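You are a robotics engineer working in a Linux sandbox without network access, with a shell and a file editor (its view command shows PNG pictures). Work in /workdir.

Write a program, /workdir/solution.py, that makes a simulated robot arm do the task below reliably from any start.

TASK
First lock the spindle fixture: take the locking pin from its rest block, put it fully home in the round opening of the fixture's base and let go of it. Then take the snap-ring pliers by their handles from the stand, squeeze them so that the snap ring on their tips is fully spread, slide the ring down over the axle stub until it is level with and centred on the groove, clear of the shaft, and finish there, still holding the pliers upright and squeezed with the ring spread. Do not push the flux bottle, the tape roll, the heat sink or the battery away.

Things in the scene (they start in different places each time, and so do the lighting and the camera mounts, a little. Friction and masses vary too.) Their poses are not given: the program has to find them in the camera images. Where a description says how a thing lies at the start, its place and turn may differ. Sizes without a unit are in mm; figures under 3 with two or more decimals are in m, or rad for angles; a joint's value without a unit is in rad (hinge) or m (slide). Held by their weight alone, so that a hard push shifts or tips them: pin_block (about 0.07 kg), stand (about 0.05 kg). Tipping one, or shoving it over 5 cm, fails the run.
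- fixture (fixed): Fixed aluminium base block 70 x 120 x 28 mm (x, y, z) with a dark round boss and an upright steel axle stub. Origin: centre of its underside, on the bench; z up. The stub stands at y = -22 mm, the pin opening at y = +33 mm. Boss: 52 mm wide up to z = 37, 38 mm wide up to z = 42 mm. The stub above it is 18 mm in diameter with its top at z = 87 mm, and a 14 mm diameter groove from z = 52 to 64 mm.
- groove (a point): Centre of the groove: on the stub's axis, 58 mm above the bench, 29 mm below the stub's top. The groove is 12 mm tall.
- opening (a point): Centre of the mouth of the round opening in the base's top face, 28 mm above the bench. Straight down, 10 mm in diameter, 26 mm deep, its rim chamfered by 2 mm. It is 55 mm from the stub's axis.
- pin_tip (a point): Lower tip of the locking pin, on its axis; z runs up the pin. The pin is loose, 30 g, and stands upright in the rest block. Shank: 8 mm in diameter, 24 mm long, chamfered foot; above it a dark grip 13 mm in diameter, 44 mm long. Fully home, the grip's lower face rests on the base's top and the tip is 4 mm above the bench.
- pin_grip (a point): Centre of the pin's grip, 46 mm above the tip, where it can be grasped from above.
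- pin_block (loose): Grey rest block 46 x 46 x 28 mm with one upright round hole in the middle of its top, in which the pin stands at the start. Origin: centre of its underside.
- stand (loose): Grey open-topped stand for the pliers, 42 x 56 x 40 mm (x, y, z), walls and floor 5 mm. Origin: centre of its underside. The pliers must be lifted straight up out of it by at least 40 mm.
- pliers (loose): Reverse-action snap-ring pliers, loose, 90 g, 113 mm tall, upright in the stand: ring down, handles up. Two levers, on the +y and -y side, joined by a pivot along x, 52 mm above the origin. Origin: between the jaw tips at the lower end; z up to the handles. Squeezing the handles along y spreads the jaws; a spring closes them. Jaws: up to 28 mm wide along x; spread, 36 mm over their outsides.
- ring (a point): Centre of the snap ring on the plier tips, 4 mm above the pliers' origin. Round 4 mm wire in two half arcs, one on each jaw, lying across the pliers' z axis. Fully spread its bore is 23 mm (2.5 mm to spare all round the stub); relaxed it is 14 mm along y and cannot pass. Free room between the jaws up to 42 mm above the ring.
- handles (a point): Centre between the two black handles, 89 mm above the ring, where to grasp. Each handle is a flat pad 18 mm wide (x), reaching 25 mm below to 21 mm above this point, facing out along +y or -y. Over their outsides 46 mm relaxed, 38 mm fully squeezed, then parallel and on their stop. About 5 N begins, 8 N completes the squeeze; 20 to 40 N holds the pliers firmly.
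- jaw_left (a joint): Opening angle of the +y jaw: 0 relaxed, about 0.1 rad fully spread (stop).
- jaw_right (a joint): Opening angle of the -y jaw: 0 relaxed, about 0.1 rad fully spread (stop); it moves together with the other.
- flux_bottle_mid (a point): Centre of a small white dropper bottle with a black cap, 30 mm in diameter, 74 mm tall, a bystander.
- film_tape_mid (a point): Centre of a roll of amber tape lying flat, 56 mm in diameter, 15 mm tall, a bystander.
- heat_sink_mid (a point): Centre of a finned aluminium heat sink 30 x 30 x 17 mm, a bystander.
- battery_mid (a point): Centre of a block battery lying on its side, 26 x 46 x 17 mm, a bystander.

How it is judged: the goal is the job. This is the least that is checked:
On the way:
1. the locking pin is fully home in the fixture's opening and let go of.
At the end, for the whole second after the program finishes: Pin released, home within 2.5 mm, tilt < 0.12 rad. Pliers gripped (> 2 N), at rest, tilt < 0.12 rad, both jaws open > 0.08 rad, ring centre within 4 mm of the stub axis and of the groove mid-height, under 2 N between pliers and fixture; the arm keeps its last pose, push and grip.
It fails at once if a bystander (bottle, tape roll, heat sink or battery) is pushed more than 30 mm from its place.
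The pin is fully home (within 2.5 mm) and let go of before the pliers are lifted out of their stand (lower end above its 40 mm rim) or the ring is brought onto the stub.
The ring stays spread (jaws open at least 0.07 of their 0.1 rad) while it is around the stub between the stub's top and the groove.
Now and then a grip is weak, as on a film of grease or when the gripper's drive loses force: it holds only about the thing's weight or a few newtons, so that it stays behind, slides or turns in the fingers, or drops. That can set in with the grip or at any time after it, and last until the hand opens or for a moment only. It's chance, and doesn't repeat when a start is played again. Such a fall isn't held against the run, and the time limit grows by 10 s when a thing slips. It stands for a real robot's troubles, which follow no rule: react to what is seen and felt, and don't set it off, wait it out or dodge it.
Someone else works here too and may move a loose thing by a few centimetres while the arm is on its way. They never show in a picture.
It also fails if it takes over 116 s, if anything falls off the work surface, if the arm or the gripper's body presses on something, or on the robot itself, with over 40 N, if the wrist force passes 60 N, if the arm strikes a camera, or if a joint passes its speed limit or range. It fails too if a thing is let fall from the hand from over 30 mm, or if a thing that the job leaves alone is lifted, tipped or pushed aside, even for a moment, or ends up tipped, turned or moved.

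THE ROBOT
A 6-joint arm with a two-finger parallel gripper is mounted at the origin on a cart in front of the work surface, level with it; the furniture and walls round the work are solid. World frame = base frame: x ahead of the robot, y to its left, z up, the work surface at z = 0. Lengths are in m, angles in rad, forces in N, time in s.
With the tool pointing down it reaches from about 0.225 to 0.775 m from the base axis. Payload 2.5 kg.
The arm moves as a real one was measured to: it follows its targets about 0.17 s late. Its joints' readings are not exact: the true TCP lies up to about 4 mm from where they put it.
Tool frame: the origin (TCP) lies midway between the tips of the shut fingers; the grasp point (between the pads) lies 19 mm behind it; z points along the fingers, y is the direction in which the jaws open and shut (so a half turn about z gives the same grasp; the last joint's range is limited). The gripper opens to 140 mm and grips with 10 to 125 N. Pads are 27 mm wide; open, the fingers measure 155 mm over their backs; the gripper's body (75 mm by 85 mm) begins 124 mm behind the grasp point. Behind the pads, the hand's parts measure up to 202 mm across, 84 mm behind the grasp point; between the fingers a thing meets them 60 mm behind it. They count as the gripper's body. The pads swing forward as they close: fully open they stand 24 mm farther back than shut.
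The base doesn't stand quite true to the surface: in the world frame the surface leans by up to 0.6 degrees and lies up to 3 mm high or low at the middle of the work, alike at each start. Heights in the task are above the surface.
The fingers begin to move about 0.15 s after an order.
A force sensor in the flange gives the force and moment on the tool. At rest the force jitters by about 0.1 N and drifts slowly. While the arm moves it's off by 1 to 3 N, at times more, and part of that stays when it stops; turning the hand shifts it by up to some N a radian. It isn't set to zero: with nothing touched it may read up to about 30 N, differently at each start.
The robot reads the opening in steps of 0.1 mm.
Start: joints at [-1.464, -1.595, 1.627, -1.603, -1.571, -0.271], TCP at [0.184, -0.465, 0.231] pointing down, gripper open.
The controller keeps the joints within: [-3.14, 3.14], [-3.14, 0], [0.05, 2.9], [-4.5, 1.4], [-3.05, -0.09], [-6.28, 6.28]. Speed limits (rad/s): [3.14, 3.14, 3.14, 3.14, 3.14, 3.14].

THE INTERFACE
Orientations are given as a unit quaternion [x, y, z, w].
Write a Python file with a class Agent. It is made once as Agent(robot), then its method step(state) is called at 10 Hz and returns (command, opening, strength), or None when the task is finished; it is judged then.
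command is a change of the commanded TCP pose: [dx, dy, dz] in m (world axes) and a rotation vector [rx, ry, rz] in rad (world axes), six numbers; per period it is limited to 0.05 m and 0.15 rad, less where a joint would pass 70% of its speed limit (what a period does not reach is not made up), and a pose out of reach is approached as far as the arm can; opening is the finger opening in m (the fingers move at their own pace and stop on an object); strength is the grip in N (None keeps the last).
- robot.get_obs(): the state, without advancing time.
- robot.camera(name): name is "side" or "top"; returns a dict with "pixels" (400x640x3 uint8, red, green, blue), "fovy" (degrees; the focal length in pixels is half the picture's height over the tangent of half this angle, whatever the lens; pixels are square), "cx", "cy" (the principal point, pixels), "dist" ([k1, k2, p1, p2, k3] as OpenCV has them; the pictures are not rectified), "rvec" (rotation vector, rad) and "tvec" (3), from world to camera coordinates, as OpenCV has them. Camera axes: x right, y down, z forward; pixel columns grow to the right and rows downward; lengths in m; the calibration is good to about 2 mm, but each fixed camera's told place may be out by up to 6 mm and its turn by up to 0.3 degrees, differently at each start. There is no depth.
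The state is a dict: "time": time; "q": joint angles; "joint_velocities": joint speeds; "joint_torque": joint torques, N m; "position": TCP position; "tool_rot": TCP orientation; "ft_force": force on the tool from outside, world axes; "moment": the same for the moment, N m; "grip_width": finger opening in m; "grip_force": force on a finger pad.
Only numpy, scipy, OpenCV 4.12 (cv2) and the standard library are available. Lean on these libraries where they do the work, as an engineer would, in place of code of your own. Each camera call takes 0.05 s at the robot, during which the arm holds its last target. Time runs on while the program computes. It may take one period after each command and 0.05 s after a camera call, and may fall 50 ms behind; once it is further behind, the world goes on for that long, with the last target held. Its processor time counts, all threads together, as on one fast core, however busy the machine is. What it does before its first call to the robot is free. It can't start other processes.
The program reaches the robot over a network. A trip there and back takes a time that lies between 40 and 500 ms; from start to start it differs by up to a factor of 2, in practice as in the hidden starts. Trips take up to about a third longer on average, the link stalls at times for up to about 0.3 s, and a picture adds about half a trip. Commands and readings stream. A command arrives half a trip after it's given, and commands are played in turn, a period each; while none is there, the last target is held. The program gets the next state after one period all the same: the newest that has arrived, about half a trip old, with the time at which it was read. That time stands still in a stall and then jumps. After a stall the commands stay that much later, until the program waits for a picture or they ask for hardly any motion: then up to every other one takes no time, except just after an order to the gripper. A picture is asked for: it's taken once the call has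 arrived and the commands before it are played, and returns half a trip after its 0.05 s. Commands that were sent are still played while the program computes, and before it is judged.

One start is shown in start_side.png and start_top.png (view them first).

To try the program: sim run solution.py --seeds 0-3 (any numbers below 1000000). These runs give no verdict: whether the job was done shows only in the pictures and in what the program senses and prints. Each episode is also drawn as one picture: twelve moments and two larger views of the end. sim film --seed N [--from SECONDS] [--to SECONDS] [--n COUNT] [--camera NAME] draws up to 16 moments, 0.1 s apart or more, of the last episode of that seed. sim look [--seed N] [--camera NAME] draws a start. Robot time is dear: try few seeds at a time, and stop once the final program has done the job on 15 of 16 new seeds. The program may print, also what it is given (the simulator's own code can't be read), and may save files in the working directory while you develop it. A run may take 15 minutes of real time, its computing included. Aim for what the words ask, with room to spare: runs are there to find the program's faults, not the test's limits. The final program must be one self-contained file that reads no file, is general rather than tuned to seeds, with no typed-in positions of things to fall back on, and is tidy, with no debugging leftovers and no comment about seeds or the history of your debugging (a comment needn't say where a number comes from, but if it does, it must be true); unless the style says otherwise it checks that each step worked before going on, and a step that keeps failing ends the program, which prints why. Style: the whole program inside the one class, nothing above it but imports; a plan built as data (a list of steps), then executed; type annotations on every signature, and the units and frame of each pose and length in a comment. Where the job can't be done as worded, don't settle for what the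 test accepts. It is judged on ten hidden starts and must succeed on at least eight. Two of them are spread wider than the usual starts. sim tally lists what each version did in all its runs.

View /workdir/start_side.png

View /workdir/start_top.png

```bash
cd /workdir; ls -la; sim --help; sim run --help; sim look --help; sim film --help; nproc; python3 -V
```

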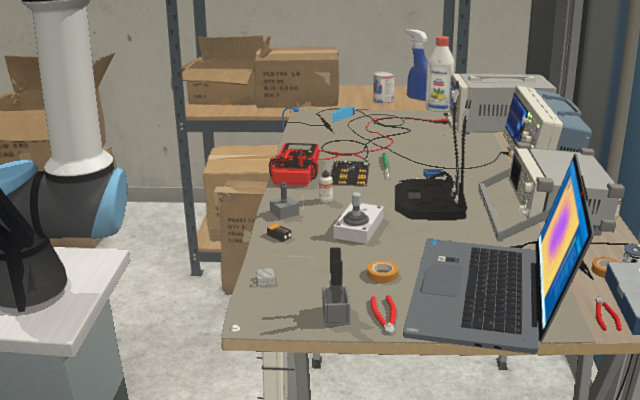

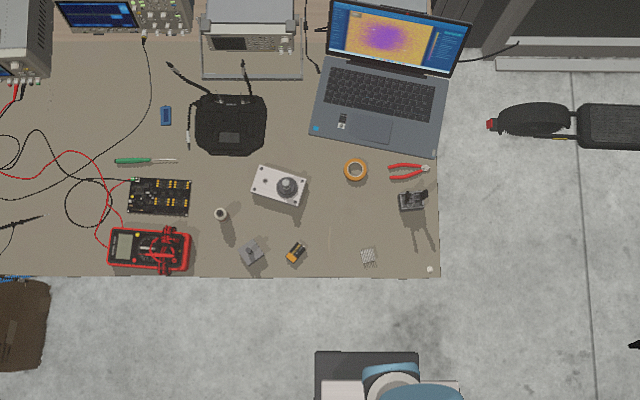

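```text
total 796
drwxr-xr-x  3 agent agent   4096 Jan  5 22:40 .
drwxr-xr-x 23 root  root    4096 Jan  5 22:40 ..
drwxr-xr-x  2 agent agent   4096 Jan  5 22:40 pics
-rw-r--r--  1 agent agent 367595 Jan  1  1970 start_side.png
-rw-r--r--  1 agent agent 431457 Jan  1  1970 start_top.png
usage: sim [-h] {run,look,film,tally} ...

positional arguments:
  {run,look,film,tally}

options:
  -h, --help            show this help message and exit
usage: sim run [-h] [--seeds SEEDS] [--film] program

positional arguments:
  program

options:
  -h, --help     show this help message and exit
  --seeds SEEDS
  --film
usage: sim look [-h] [--seed SEED] [--camera CAMERA]

options:
  -h, --help       show this help message and exit
  --seed SEED
  --camera CAMERA
usage: sim film [-h] [--seed SEED] [--from START] [--to STOP] [--n N]
                [--camera CAMERA]

options:
  -h, --help       show this help message and exit
  --seed SEED
  --from START
  --to STOP
  --n N
  --camera CAMERA
4
Python 3.13.15
```

```bash
cd /workdir; mkdir -p d; cat > grab.py <<'E'
import numpy as np, pickle, time, os
class Agent:
    def __init__(s, robot):
        s.r=robot
    def step(s, st):
        c={n:s.r.camera(n) for n in ("top","side")}
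        c2={n:s.r.camera(n) for n in ("top","side")}
        print(st); print(s.r.get_obs()['time'])
        for n in c: print(n,{k:v for k,v in c[n].items() if k!='pixels'})
        pickle.dump((st,c,c2),open('d/g_%d.pkl'%time.time_ns(),'wb'))
        return None
E
time sim run grab.py --seeds 0-3; ls d pics; sim look --seed 5; sim tally
```

```text
seed 0: ran (4.84 s)
  peaks (forces smoothed over 0.04 s; joint_speed as a share of its limit): {'wrist_N': 0.04, 'joint_speed': 0.0}
  printed:
    {'time': 0.0, 'q': array([-1.4643  , -1.5945  ,  1.6272  , -1.6035  , -1.5708  , -0.271308]), 'joint_velocities': array([ 4.95718308e-04, -1.51219795e-04, -8.71397169e-04, -6.12335100e-04,
           -4.74469466e-04,  2.31480651e-05]), 'joint_torque': array([ 1.31193698e-01, -2.28685332e+01, -2.36879676e+01, -2.67171375e+00,
           -1.47491907e-02,  1.60723709e-02]), 'position': array([ 0.18444393, -0.46474605,  0.23119886]), 'tool_rot': array([ 8.27309051e-01, -5.61747037e-01, -2.13794493e-07,  2.58853429e-06]), 'ft_force': array([ 3.23529288,  5.62669748, -9.38698347]), 'moment': array([ 0.1833571 , -0.02286732,  0.05077985]), 'grip_force': 0.0, 'grip_width': 0.14003000000000002}
    3.2333
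    top {'fovy': 37.87290813742817, 'cx': 317.8376330957808, 'cy': 193.26670565572678, 'dist': array([-0.01768926,  0.        ,  0.        ,  0.        ,  0.        ]), 'rvec': array([ 2.13643139, -2.12955058,  0.19452378]), 'tvec': array([0.18965978, 0.57495606, 1.30170699])}
    side {'fovy': 32.231868204247924, 'cx': 327.2954847919799, 'cy': 204.25529673695618, 'dist': array([-0.21130857,  0.        ,  0.        ,  0.        ,  0.        ]), 'rvec': array([ 2.00360442,  0.02112085, -0.04350318]), 'tvec': array([-0.55205692,  0.15372358,  1.21467093])}
seed 1: ran (4.01 s)
  peaks (forces smoothed over 0.04 s; joint_speed as a share of its limit): {'wrist_N': 0.04, 'joint_speed': 0.0}
  printed:
    {'time': 0.0, 'q': array([-1.4643  , -1.5945  ,  1.6272  , -1.6035  , -1.5708  , -0.271296]), 'joint_velocities': array([-4.46008457e-05,  2.29667526e-04, -7.56156408e-04, -3.19664829e-04,
            1.02907008e-03,  7.04906755e-04]), 'joint_torque': array([  0.13987423, -22.92102434, -23.66815564,  -2.66576907,
             0.02948487,   0.0373373 ]), 'position': array([ 0.18444393, -0.46474605,  0.23119886]), 'tool_rot': array([ 8.27305681e-01, -5.61752001e-01, -2.13778961e-07,  2.58853557e-06]), 'ft_force': array([ 0.67448199, -5.78585158, -2.43194005]), 'moment': array([0.0229693 , 0.00816987, 0.00746488]), 'grip_force': 0.0, 'grip_width': 0.14003000000000002}
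    2.425
    top {'fovy': 37.87290813742817, 'cx': 317.8376330957808, 'cy': 193.26670565572678, 'dist': array([-0.01768926,  0.        ,  0.        ,  0.        ,  0.        ]), 'rvec': array([ 2.12784417, -2.16747161,  0.17288029]), 'tvec': array([0.18419059, 0.53809044, 1.31185774])}
    side {'fovy': 32.231868204247924, 'cx': 327.2954847919799, 'cy': 204.25529673695618, 'dist': array([-0.21130857,  0.        ,  0.        ,  0.        ,  0.        ]), 'rvec': array([ 2.03624442,  0.04709504, -0.04442593]), 'tvec': array([-0.55717221,  0.12646343,  1.23229517])}
seed 2: ran (3.58 s)
  peaks (forces smoothed over 0.04 s; joint_speed as a share of its limit): {'wrist_N': 0.04, 'joint_speed': 0.0}
  printed:
    {'time': 0.0, 'q': array([-1.4643  , -1.5945  ,  1.6272  , -1.6035  , -1.5708  , -0.271296]), 'joint_velocities': array([-1.42037439e-04, -2.58165512e-04,  4.07932933e-04, -5.23450945e-06,
            6.50472083e-04, -5.51379585e-04]), 'joint_torque': array([ 1.31337500e-01, -2.29563095e+01, -2.36895320e+01, -2.67251175e+00,
           -1.11169809e-02, -2.87740145e-02]), 'position': array([ 0.18444393, -0.46474605,  0.23119886]), 'tool_rot': array([ 8.27305681e-01, -5.61752001e-01, -2.13778961e-07,  2.58853557e-06]), 'ft_force': array([-0.24718302, -1.8580106 , -8.16789626]), 'moment': array([ 0.04940434, -0.12024099,  0.02758843]), 'grip_force': 0.0, 'grip_width': 0.14003000000000002}
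    2.1
    top {'fovy': 37.87290813742817, 'cx': 317.8376330957808, 'cy': 193.26670565572678, 'dist': array([-0.01768926,  0.        ,  0.        ,  0.        ,  0.        ]), 'rvec': array([ 2.10065058, -2.16314797,  0.18176766]), 'tvec': array([0.19578996, 0.55328439, 1.32986189])}
    side {'fovy': 32.231868204247924, 'cx': 327.2954847919799, 'cy': 204.25529673695618, 'dist': array([-0.21130857,  0.        ,  0.        ,  0.        ,  0.        ]), 'rvec': array([ 2.00080949,  0.03097773, -0.04123188]), 'tvec': array([-0.57215895,  0.16896998,  1.22444088])}
seed 3: ran (3.28 s)
  peaks (forces smoothed over 0.04 s; joint_speed as a share of its limit): {'wrist_N': 0.04, 'joint_speed': 0.0}
  printed:
    {'time': 0.0, 'q': array([-1.4643  , -1.5945  ,  1.6272  , -1.6035  , -1.5708  , -0.271296]), 'joint_velocities': array([-2.70713229e-04,  4.82324150e-04, -3.42862760e-06,  1.50300443e-04,
            2.26757078e-05, -3.67892126e-04]), 'joint_torque': array([ 9.78341772e-02, -2.30155920e+01, -2.36985501e+01, -2.62760264e+00,
            7.77249052e-03, -5.67989382e-03]), 'position': array([ 0.18444393, -0.46474605,  0.23119886]), 'tool_rot': array([ 8.27305681e-01, -5.61752001e-01, -2.13778961e-07,  2.58853557e-06]), 'ft_force': array([2.78405881, 0.27309826, 0.81528253]), 'moment': array([-0.01274387, -0.0351615 ,  0.03036217]), 'grip_force': 0.0, 'grip_width': 0.14003000000000002}
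    1.8417
    top {'fovy': 37.87290813742817, 'cx': 317.8376330957808, 'cy': 193.26670565572678, 'dist': array([-0.01768926,  0.        ,  0.        ,  0.        ,  0.        ]), 'rvec': array([ 2.12655314, -2.15297832,  0.17027206]), 'tvec': array([0.18584148, 0.55367815, 1.32951356])}
    side {'fovy': 32.231868204247924, 'cx': 327.2954847919799, 'cy': 204.25529673695618, 'dist': array([-0.21130857,  0.        ,  0.        ,  0.        ,  0.        ]), 'rvec': array([ 2.01940586e+00,  5.85631544e-02, -1.50493902e-03]), 'tvec': array([-0.57349766,  0.12038499,  1.21831557])}
4 run
d:
g_1799213707029733000.pkl
g_1799213707331549216.pkl
g_1799213708113230855.pkl
g_1799213709118752204.pkl

pics:
picture: /workdir/pics/look_1.png
version 1, grab.py: 4 runs, on seeds 0-3; peak wrist force 0 N, highest fall 0 mm, largest shift of a thing to be left alone 0 mm
The program as it stands hasn't run.

real	0m14.348s
user	0m0.024s
sys	0m0.008s
```

```bash
cd /workdir; sed -i 's/print(st);/pass;/; /for n in c: print/d' grab.py; sim run grab.py --seeds 4-19 | grep -v -e peaks -e printed | paste - -; cat > crop.py <<'E'
import pickle,glob,cv2,numpy as np
F=sorted(glob.glob('d/g_*'))
T=[];S=[]
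for f in F:
    st,c,c2=pickle.load(open(f,'rb'))
    T.append(cv2.resize(c['top']['pixels'][130:300,180:460,::-1],None,fx=2,fy=2,interpolation=cv2.INTER_CUBIC))
    S.append(cv2.resize(c['side']['pixels'][150:360,200:480,::-1],None,fx=2,fy=2,interpolation=cv2.INTER_CUBIC))
    for n in c:
        R=cv2.Rodrigues(c[n]['rvec'])[0]; print(n,(-R.T@c[n]['tvec']).round(3),R[2].round(2),np.std(c[n]['pixels'].astype(float)-c2[n]['pixels']).round(2),end=' ')
    print()
for n,L in(('T',T),('S',S)):
    cv2.imwrite(f'pics/{n}.png',np.vstack([np.hstack(L[i:i+3]) for i in range(0,12,3)]))
E
python3 crop.py
```

View /workdir/pics/T.png

View /workdir/pics/S.png

View /workdir/pics/look_1.png

```text
seed 4: ran (3.83 s)	    2.3667
seed 5: ran (3.73 s)	    2.2333
seed 6: ran (3.54 s)	    2.0833
seed 7: ran (4.04 s)	    2.4583
seed 8: ran (4.98 s)	    3.4417
seed 9: ran (4.35 s)	    2.8167
seed 10: ran (4.33 s)	    2.7833
seed 11: ran (4.03 s)	    2.5333
seed 12: ran (3.39 s)	    1.9167
seed 13: ran (3.85 s)	    2.3833
seed 14: ran (3.97 s)	    2.4833
seed 15: ran (4.49 s)	    2.95
seed 16: ran (3.45 s)	    1.9917
seed 17: ran (3.37 s)	    1.925
seed 18: ran (3.33 s)	    1.875
seed 19: ran (4.13 s)	    2.6083
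16 run	
top [0.34  0.182 1.4  ] [ 0.16 -0.   -0.99] 3.53 side [ 0.601 -1.02   0.652] [-0.03  0.9  -0.43] 1.44 
top [0.325 0.182 1.405] [ 0.17 -0.   -0.99] 3.52 side [ 0.624 -1.018  0.655] [-0.04  0.91 -0.42] 1.35 
top [0.339 0.19  1.376] [ 0.15 -0.01 -0.99] 3.55 side [ 0.619 -1.013  0.66 ] [-0.05  0.89 -0.45] 1.37 
top [0.339 0.2   1.381] [ 0.17 -0.01 -0.98] 3.4 side [ 0.601 -1.018  0.637] [-0.04  0.91 -0.42] 1.39 
top [0.323 0.169 1.404] [ 0.17  0.   -0.99] 3.63 side [ 0.604 -1.023  0.661] [-0.03  0.9  -0.43] 1.44 
top [0.315 0.188 1.403] [ 0.18 -0.01 -0.98] 3.72 side [ 0.63  -1.023  0.646] [-0.06  0.91 -0.42] 1.46 
top [0.341 0.188 1.373] [ 0.18 -0.01 -0.98] 3.52 side [ 0.608 -1.012  0.661] [-0.03  0.9  -0.43] 1.4 
top [0.34  0.199 1.373] [ 0.16 -0.03 -0.99] 3.91 side [ 0.603 -1.037  0.631] [-0.04  0.91 -0.41] 1.35 
top [0.313 0.183 1.4  ] [ 0.18  0.01 -0.98] 3.64 side [ 0.62  -1.038  0.644] [-0.04  0.91 -0.42] 1.29 
top [0.316 0.187 1.374] [ 0.19 -0.   -0.98] 3.62 side [ 0.607 -1.021  0.642] [-0.04  0.91 -0.41] 1.33 
top [0.328 0.184 1.407] [ 0.17 -0.02 -0.99] 3.25 side [ 0.616 -0.998  0.637] [-0.05  0.91 -0.42] 1.31 
top [0.314 0.195 1.395] [ 0.19 -0.02 -0.98] 3.55 side [ 0.63  -1.01   0.654] [-0.04  0.9  -0.44] 1.33 
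top [0.32  0.18  1.406] [ 0.18 -0.01 -0.98] 3.6 side [ 0.624 -1.029  0.657] [-0.05  0.91 -0.42] 1.39 
top [0.339 0.174 1.383] [ 0.16  0.01 -0.99] 3.23 side [ 0.628 -1.036  0.642] [-0.04  0.91 -0.41] 1.34 
top [0.315 0.184 1.374] [ 0.19  0.   -0.98] 3.39 side [ 0.634 -1.004  0.641] [-0.06  0.9  -0.43] 1.4 
top [0.319 0.172 1.373] [ 0.18  0.01 -0.98] 3.25 side [ 0.634 -1.035  0.655] [-0.05  0.91 -0.42] 1.49 
top [0.313 0.183 1.405] [ 0.17 -0.   -0.98] 3.55 side [ 0.635 -1.027  0.655] [-0.07  0.9  -0.44] 1.48 
top [0.336 0.196 1.372] [ 0.15 -0.01 -0.99] 3.59 side [ 0.611 -1.038  0.656] [-0.06  0.9  -0.43] 1.44 
top [0.31  0.176 1.399] [ 0.18  0.01 -0.98] 3.66 side [ 0.606 -1.02   0.671] [-0.04  0.9  -0.44] 1.4 
top [0.32  0.179 1.402] [ 0.18  0.   -0.98] 3.56 side [ 0.609 -1.004  0.641] [-0.04  0.91 -0.42] 1.46
```

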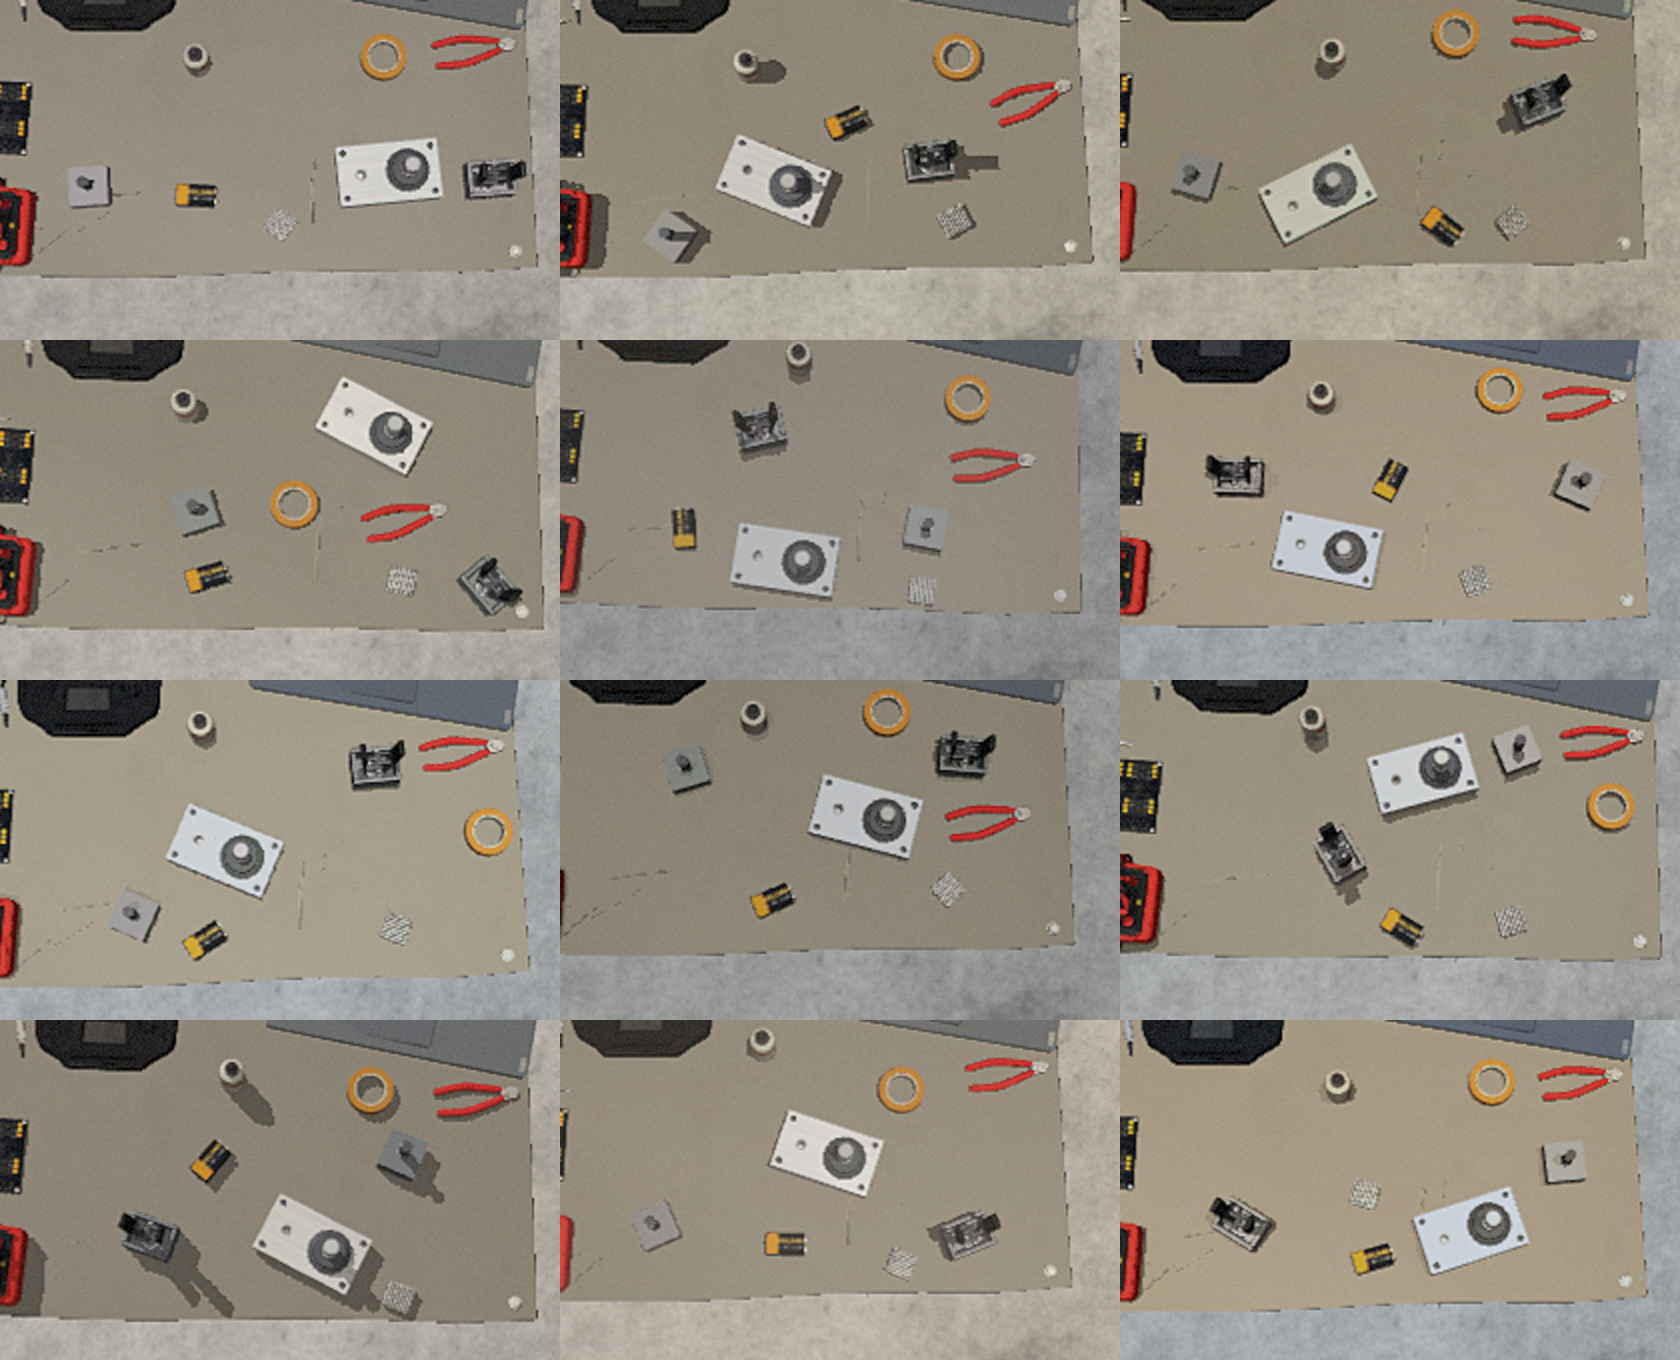

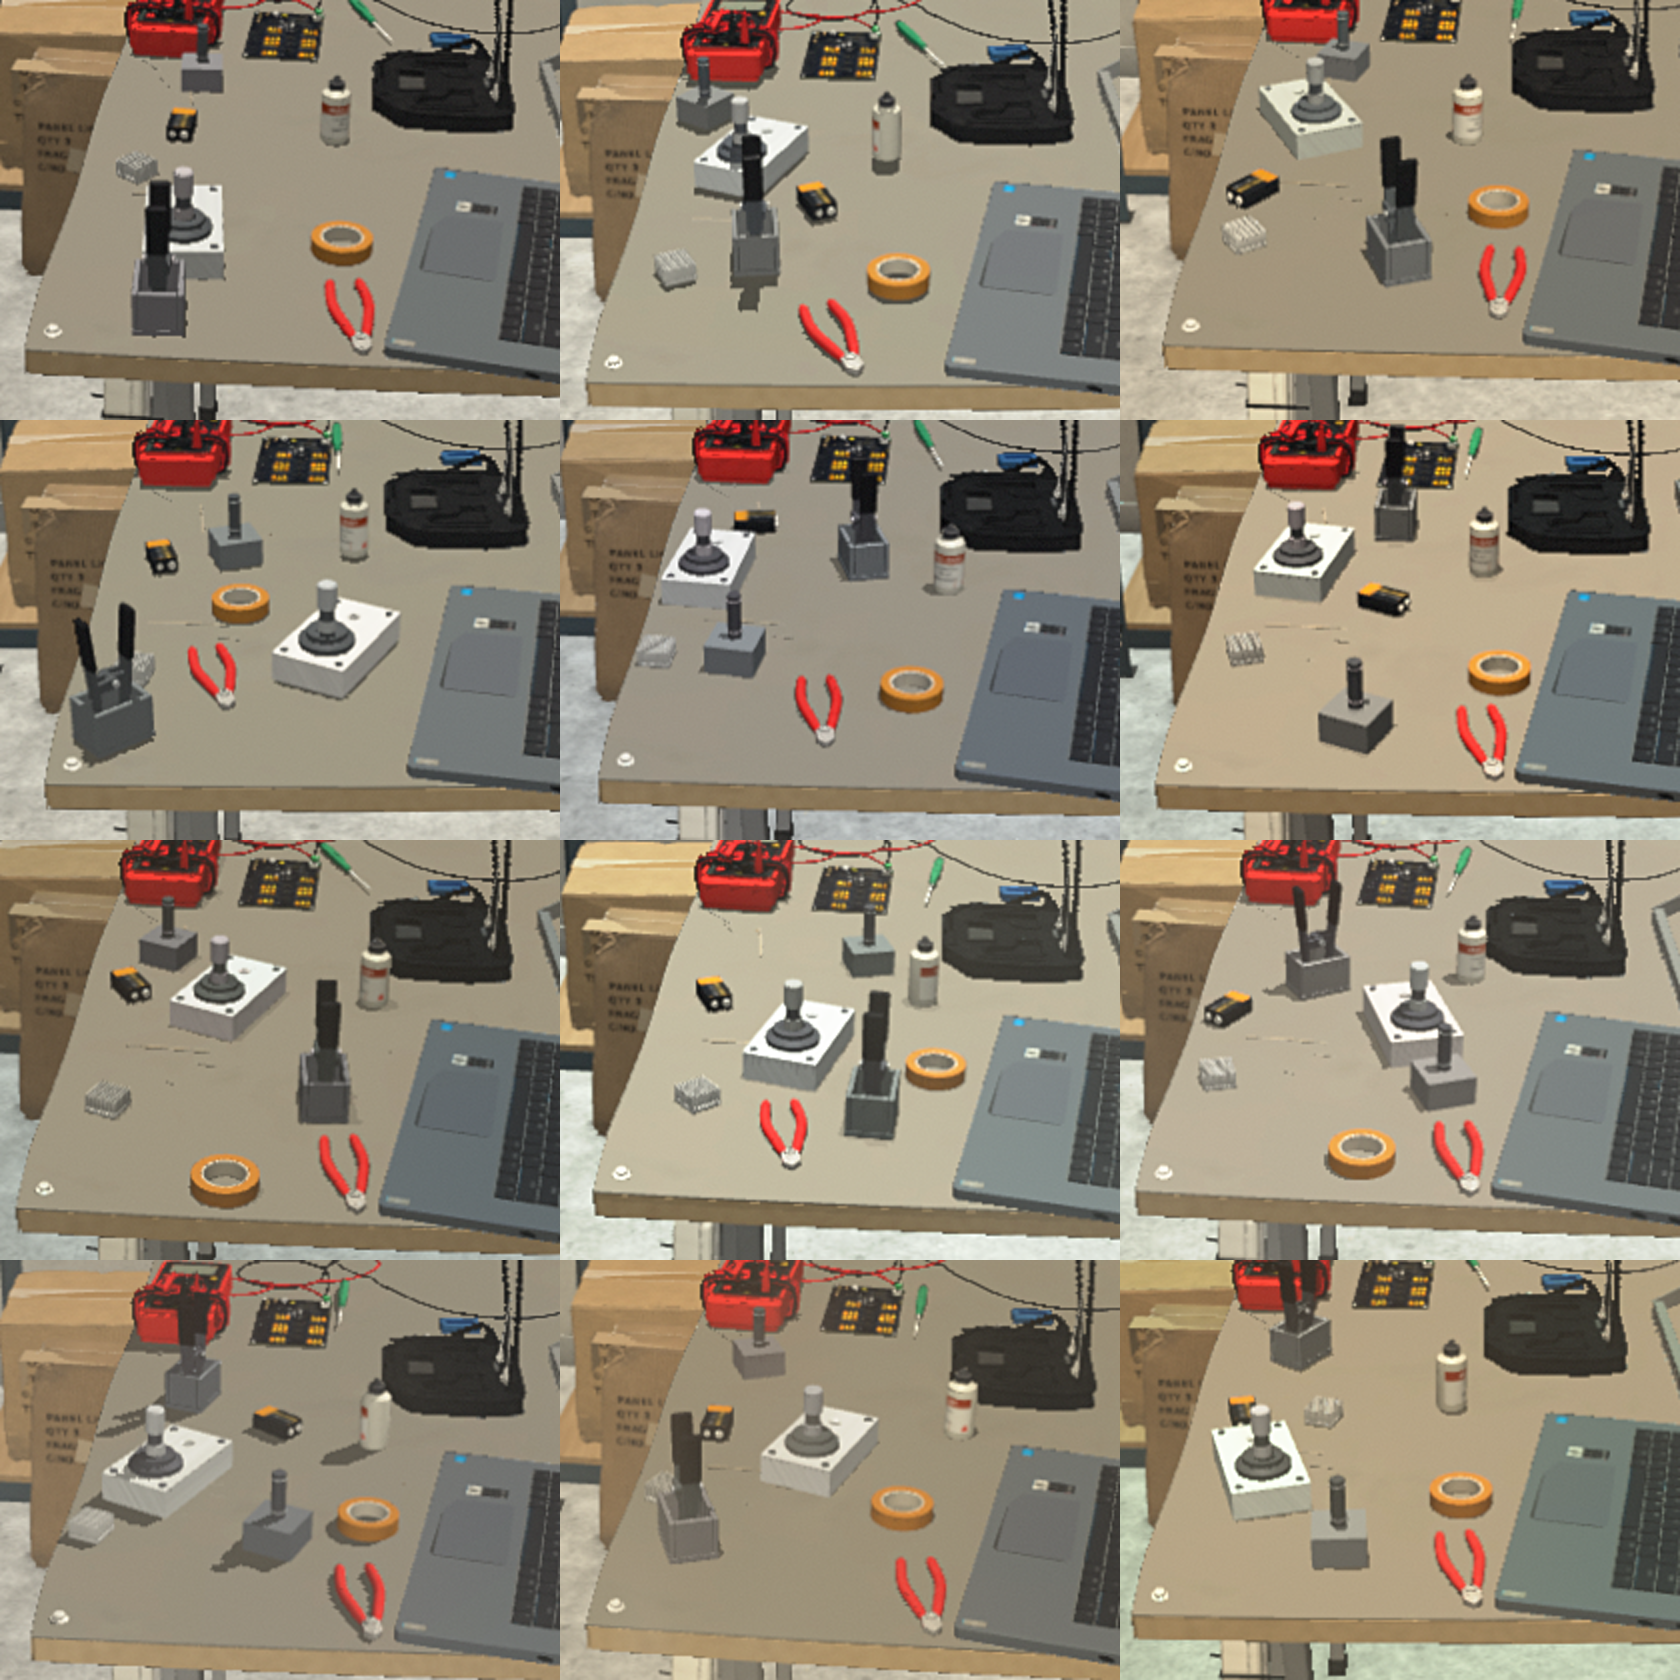

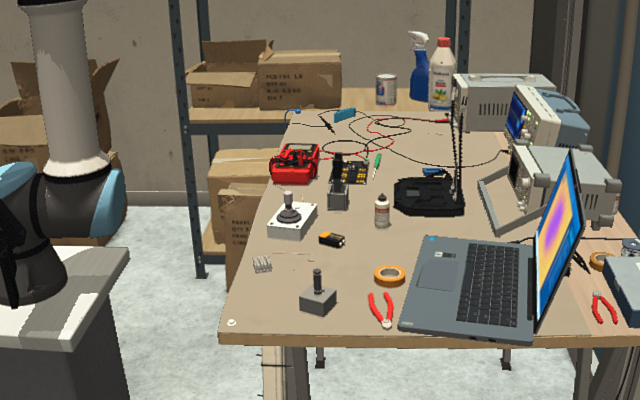

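```bash
cd /workdir; cat > z.py <<'E'
import pickle,glob,cv2,numpy as np
F=sorted(glob.glob('d/g_*'))
def cr(i,n,x,y,r=36):
    st,c,c2=pickle.load(open(F[i],'rb'))
    im=c[n]['pixels'][y-r:y+r,x-r:x+r,::-1]
    im=(255*(im/255.)**.7).astype(np.uint8)
    return cv2.resize(im,(500,500),interpolation=cv2.INTER_NEAREST)
L=[cr(3,'side',255,280,45),cr(8,'side',298,200,40),cr(5,'side',318,292),cr(3,'side',368,260,40),cr(3,'top',425,252,24),cr(4,'top',280,174,24),cr(5,'top',410,202,24),cr(3,'top',367,172),cr(2,'side',339,255,45)]
cv2.imwrite('pics/z.png',np.vstack([np.hstack(L[i:i+3]) for i in range(0,9,3)]))
st,c,c2=pickle.load(open(F[0],'rb'))
k=c['top'];f=200/np.tan(np.radians(k['fovy']/2));R=cv2.Rodrigues(k['rvec'])[0];C=-R.T@k['tvec']
for u,v in[(180,130),(460,300),(450,265),(200,270),(427,218),(225,222)]:
    d=R.T@[(u-k['cx'])/f,(v-k['cy'])/f,1];print(u,v,C-d*C[2]/d[2])
E
python3 z.py
```

View /workdir/pics/z.png

```text
180 130 [0.7255897  0.51796586 0.        ]
460 300 [ 0.30338317 -0.15384628  0.        ]
450 265 [ 0.38576876 -0.13415722  0.        ]
200 270 [0.38130495 0.46182546 0.        ]
427 218 [ 0.49914385 -0.08401196  0.        ]
225 222 [0.49545763 0.40374002 0.        ]
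```

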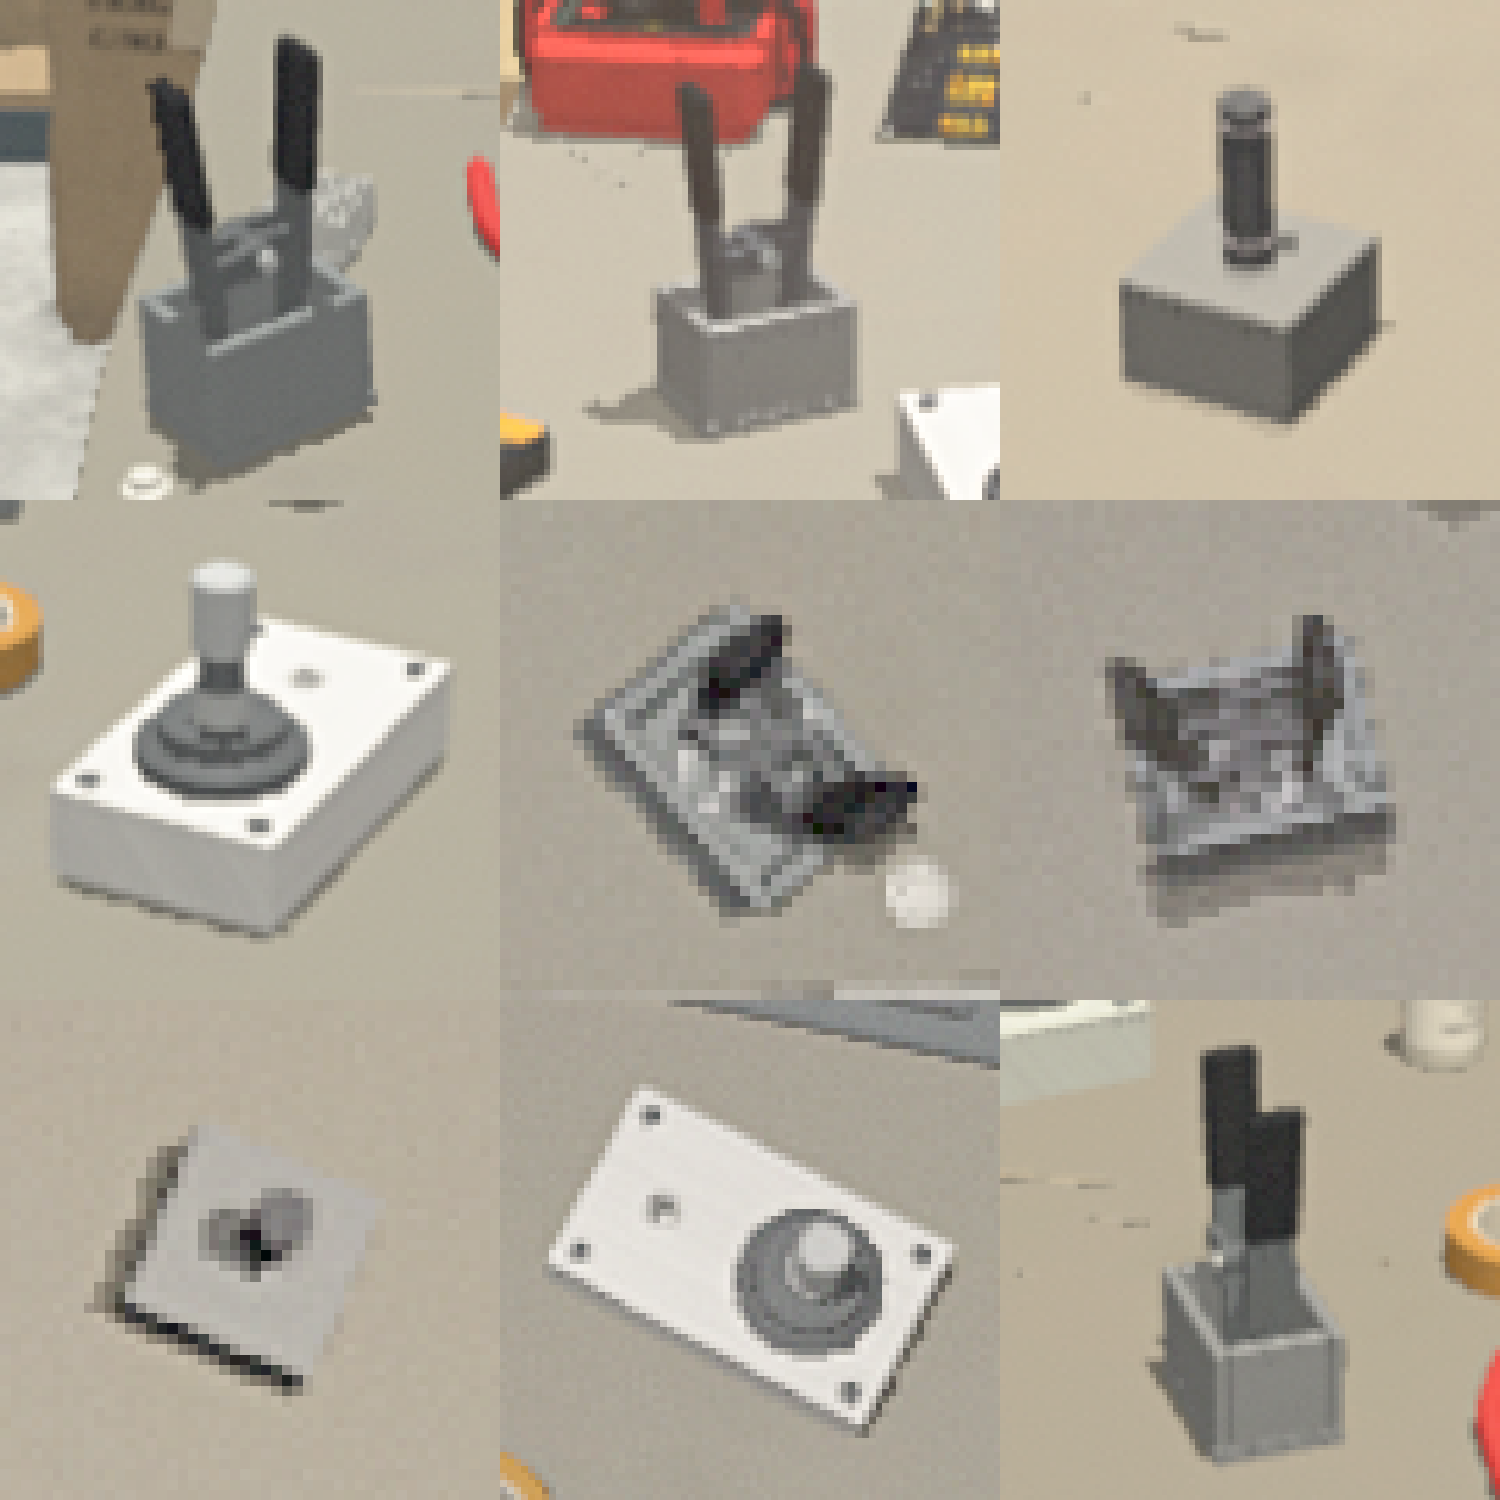

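```bash
cd /workdir; cat > e1.py <<'E'
import numpy as np, pickle, time
from scipy.spatial.transform import Rotation as Ro
class Agent:
    def __init__(s, robot):
        s.r=robot; s.g=None; s.w=.14
    def step(s, st):
        s.s=st
        if s.g is None:
            s.p=st['position'].copy(); s.R=Ro.from_quat(st['tool_rot']); s.g=s.run()
        return next(s.g,None)
    def move(s,p,R,log=False):
        p=np.array(p);d=p-s.p; r=(R*s.R.inv()).as_rotvec()
        n=int(max(np.linalg.norm(d)/.025,np.linalg.norm(r)/.08,4))+1
        a=(1-np.cos(np.linspace(0,np.pi,n+1)))/2
        for k in list(np.diff(a))+[0]*10:
            yield np.r_[d*k,r*k],s.w,20
            if log: print(round(s.s['time'],2),(1e3*(s.s['position']-p)).round(2),s.s['ft_force'].round(1),s.s['grip_width'],s.s['grip_force'])
        s.p=p;s.R=R
    def run(s):
        out=[]
        def T(yaw,tilt=0): return Ro.from_euler('y',-tilt,degrees=True)*Ro.from_euler('z',yaw,degrees=True)*Ro.from_euler('x',180,degrees=True)
        for i,(p,R,w) in enumerate([((.5,-.05,.16),T(0),.14),((.55,.15,.16),T(0),.14),((.55,.15,.16),T(0,40),.05),((.55,.15,.16),T(0,40),0),((.55,.15,.16),T(-45,40),.05),((.55,.15,.16),T(-90,40),.05),((.5,.35,.16),T(-90),.05),((.5,-.05,.16),T(-90),.0)]):
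            s.w=w
            yield from s.move(p,R,i in(1,2,3))
            c={n:s.r.camera(n) for n in ("top","side")}
            out.append((s.r.get_obs(),c))
        pickle.dump(out,open('d/e1.pkl','wb'))
E
sim run e1.py --seeds 2; python3 -c "
import pickle,cv2,numpy as np
o=pickle.load(open('d/e1.pkl','rb'));L=[]
for st,c in o:
  for n in c:
    k=c[n];f=200/np.tan(np.radians(k['fovy']/2));K=np.array([[f,0,k['cx']],[0,f,k['cy']],[0,0,1]])
    u=cv2.projectPoints(st['position'][None],k['rvec'],k['tvec'],K,k['dist'])[0].ravel()
    im=cv2.getRectSubPix(k['pixels'][...,::-1].copy(),(141,141),(round(u[0]),round(u[1])))
    im=cv2.resize((255*(im/255.)**.7).astype(np.uint8),None,fx=3,fy=3,interpolation=cv2.INTER_CUBIC);cv2.circle(im,(211,211),2,(0,0,255));L.append(im)
cv2.imwrite('pics/z.png',np.vstack([np.hstack(L[i:i+4]) for i in range(0,16,4)]))
"
```

View /workdir/pics/z.png

```text
seed 2: ran (28.19 s)
  peaks (forces smoothed over 0.04 s; joint_speed as a share of its limit): {'wrist_N': 1.62, 'joint_speed': 0.57}
  printed:
    4.35 [ -50. -200.    0.] [-0.3 -1.3 -7.8] 0.14003000000000002 0.0
    4.42 [ -50. -200.    0.] [-0.6 -1.4 -7.5] 0.14003000000000002 0.0
    4.57 [ -50.   -200.01    0.  ] [-0.3 -1.3 -7.8] 0.14003000000000002 0.0
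    4.62 [ -50. -200.    0.] [ 0.  -1.3 -7.8] 0.14003000000000002 0.0
    4.71 [ -49.82 -199.34   -0.  ] [-0.3 -2.1 -7.4] 0.14003000000000002 0.0
    4.73 [ -49.66 -198.7    -0.  ] [ 0.4 -1.5 -7.2] 0.14003000000000002 0.0
    4.94 [-4.4320e+01 -1.7854e+02 -4.0000e-02] [-0.5 -2.8 -8.2] 0.14003000000000002 0.0
    5.07 [-3.6490e+01 -1.4899e+02  7.0000e-02] [-0.4 -0.6 -8.9] 0.14003000000000002 0.0
    5.16 [-3.1320e+01 -1.2783e+02  7.0000e-02] [-1.2 -2.4 -7.9] 0.14003000000000002 0.0
    5.26 [ -24.55 -101.73    0.13] [ 0.2 -1.6 -7.9] 0.14003000000000002 0.0
    5.33 [-18.72 -79.11   0.19] [-0.5 -0.7 -9.2] 0.14003000000000002 0.0
    5.46 [ -9.85 -43.08   0.19] [-0.5 -0.8 -8.8] 0.14003000000000002 0.0
    5.56 [ -4.67 -20.94   0.11] [-1.3  1.3 -7.4] 0.14003000000000002 0.0
    5.66 [-1.76 -7.84 -0.  ] [-0.2 -0.1 -8.6] 0.14003000000000002 0.0
    5.76 [-0.58 -2.46 -0.02] [-0.1 -0.9 -7.7] 0.14003000000000002 0.0
    5.86 [-0.19 -0.74 -0.03] [-0.7 -1.6 -7.7] 0.14003000000000002 0.0
    5.95 [-0.07 -0.25 -0.02] [-1.  -0.8 -7.8] 0.14003000000000002 0.0
    6.05 [-0.02 -0.08 -0.01] [-1.2 -0.9 -7.6] 0.14003000000000002 0.0
    6.17 [-0.   -0.01  0.  ] [-0.7 -0.9 -7.4] 0.14003000000000002 0.0
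    7.42 [ 0. -0. -0.] [-0.8 -0.9 -7.8] 0.14003000000000002 0.0
    7.52 [ 0. -0. -0.] [-0.7 -1.  -7.9] 0.14003000000000002 0.0
    7.6 [ 0. -0. -0.] [-0.9 -0.8 -7.7] 0.14003000000000002 0.0
    7.75 [ 0.01 -0.    0.  ] [-0.8 -0.9 -8. ] 0.14003000000000002 0.0
    7.86 [ 0.14 -0.03 -0.06] [-0.3 -1.2 -7.7] 0.13915 0.0
    7.96 [ 0.36 -0.07 -0.18] [-0.8 -1.4 -7.8] 0.11561 0.0
    8.06 [ 0.47 -0.04 -0.15] [ 0.7 -0.5 -7.3] 0.09064 0.0
    8.16 [ 1.08 -0.07 -0.4 ] [ 0.5 -1.1 -7.6] 0.06556000000000001 0.0
    8.25 [ 1.59 -0.02 -0.73] [-0.2 -0.3 -7.3] 0.05016 0.0
    8.33 [ 2.    0.05 -1.04] [-0.3 -1.  -7.4] 0.050050000000000004 0.0
    8.43 [ 1.97  0.13 -1.39] [-0.4 -1.4 -8.2] 0.050050000000000004 0.0
    8.55 [ 1.83  0.14 -1.25] [-0.9 -0.7 -8.5] 0.050050000000000004 0.0
    8.65 [ 1.2   0.12 -1.19] [-0.8 -1.2 -8. ] 0.050050000000000004 0.0
    8.71 [ 0.71  0.1  -1.04] [-1.1 -0.9 -9.1] 0.050050000000000004 0.0
    8.79 [ 0.2   0.07 -0.74] [-0.5 -1.3 -7.8] 0.050050000000000004 0.0
    8.9 [ 0.01  0.03 -0.31] [ 0.1 -0.6 -8.1] 0.050050000000000004 0.0
    9.06 [-0.    0.01 -0.05] [-0.1 -0.8 -7.6] 0.050050000000000004 0.0
    9.15 [-0.    0.   -0.02] [ 0.1 -1.  -7.9] 0.050050000000000004 0.0
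    9.27 [ 0. -0. -0.] [-0.2 -0.8 -7.6] 0.050050000000000004 0.0
    10.56 [0. 0. 0.] [ 0.1 -0.7 -7.7] 0.050050000000000004 0.0
    10.62 [0. 0. 0.] [-0.3 -1.  -7.7] 0.050050000000000004 0.0
    10.78 [0. 0. 0.] [-0.2 -0.6 -7.8] 0.050050000000000004 0.0
    10.86 [0. 0. 0.] [-0.3 -0.6 -7.6] 0.050050000000000004 0.0
    10.96 [0. 0. 0.] [-0.  -1.1 -8. ] 0.050050000000000004 0.0
    11.06 [0. 0. 0.] [-0.1 -0.9 -7.9] 0.03597 0.0
    11.18 [0. 0. 0.] [-0.  -1.  -7.8] 0.00473 0.0
    11.29 [0. 0. 0.] [-0.1 -0.8 -7.6] 0.0 0.0
    11.38 [0. 0. 0.] [-0.2 -0.8 -7.9] 0.0 0.0
    11.47 [0. 0. 0.] [-0.5 -1.4 -7.7] 0.0 0.0
    11.6 [0. 0. 0.] [-0.4 -0.9 -7.7] 0.0 0.0
    11.69 [ 0. -0.  0.] [-0.2 -1.3 -7.5] 0.0 0.0
    11.79 [0. 0. 0.] [-0.1 -0.6 -7.7] 0.0 0.0
    11.89 [0. 0. 0.] [-0.2 -1.  -8.1] 0.0 0.0
    11.99 [0. 0. 0.] [-0.3 -1.  -7.7] 0.0 0.0
seed 2 drawn, picture: /workdir/pics/film_21_2.png
1 run
```

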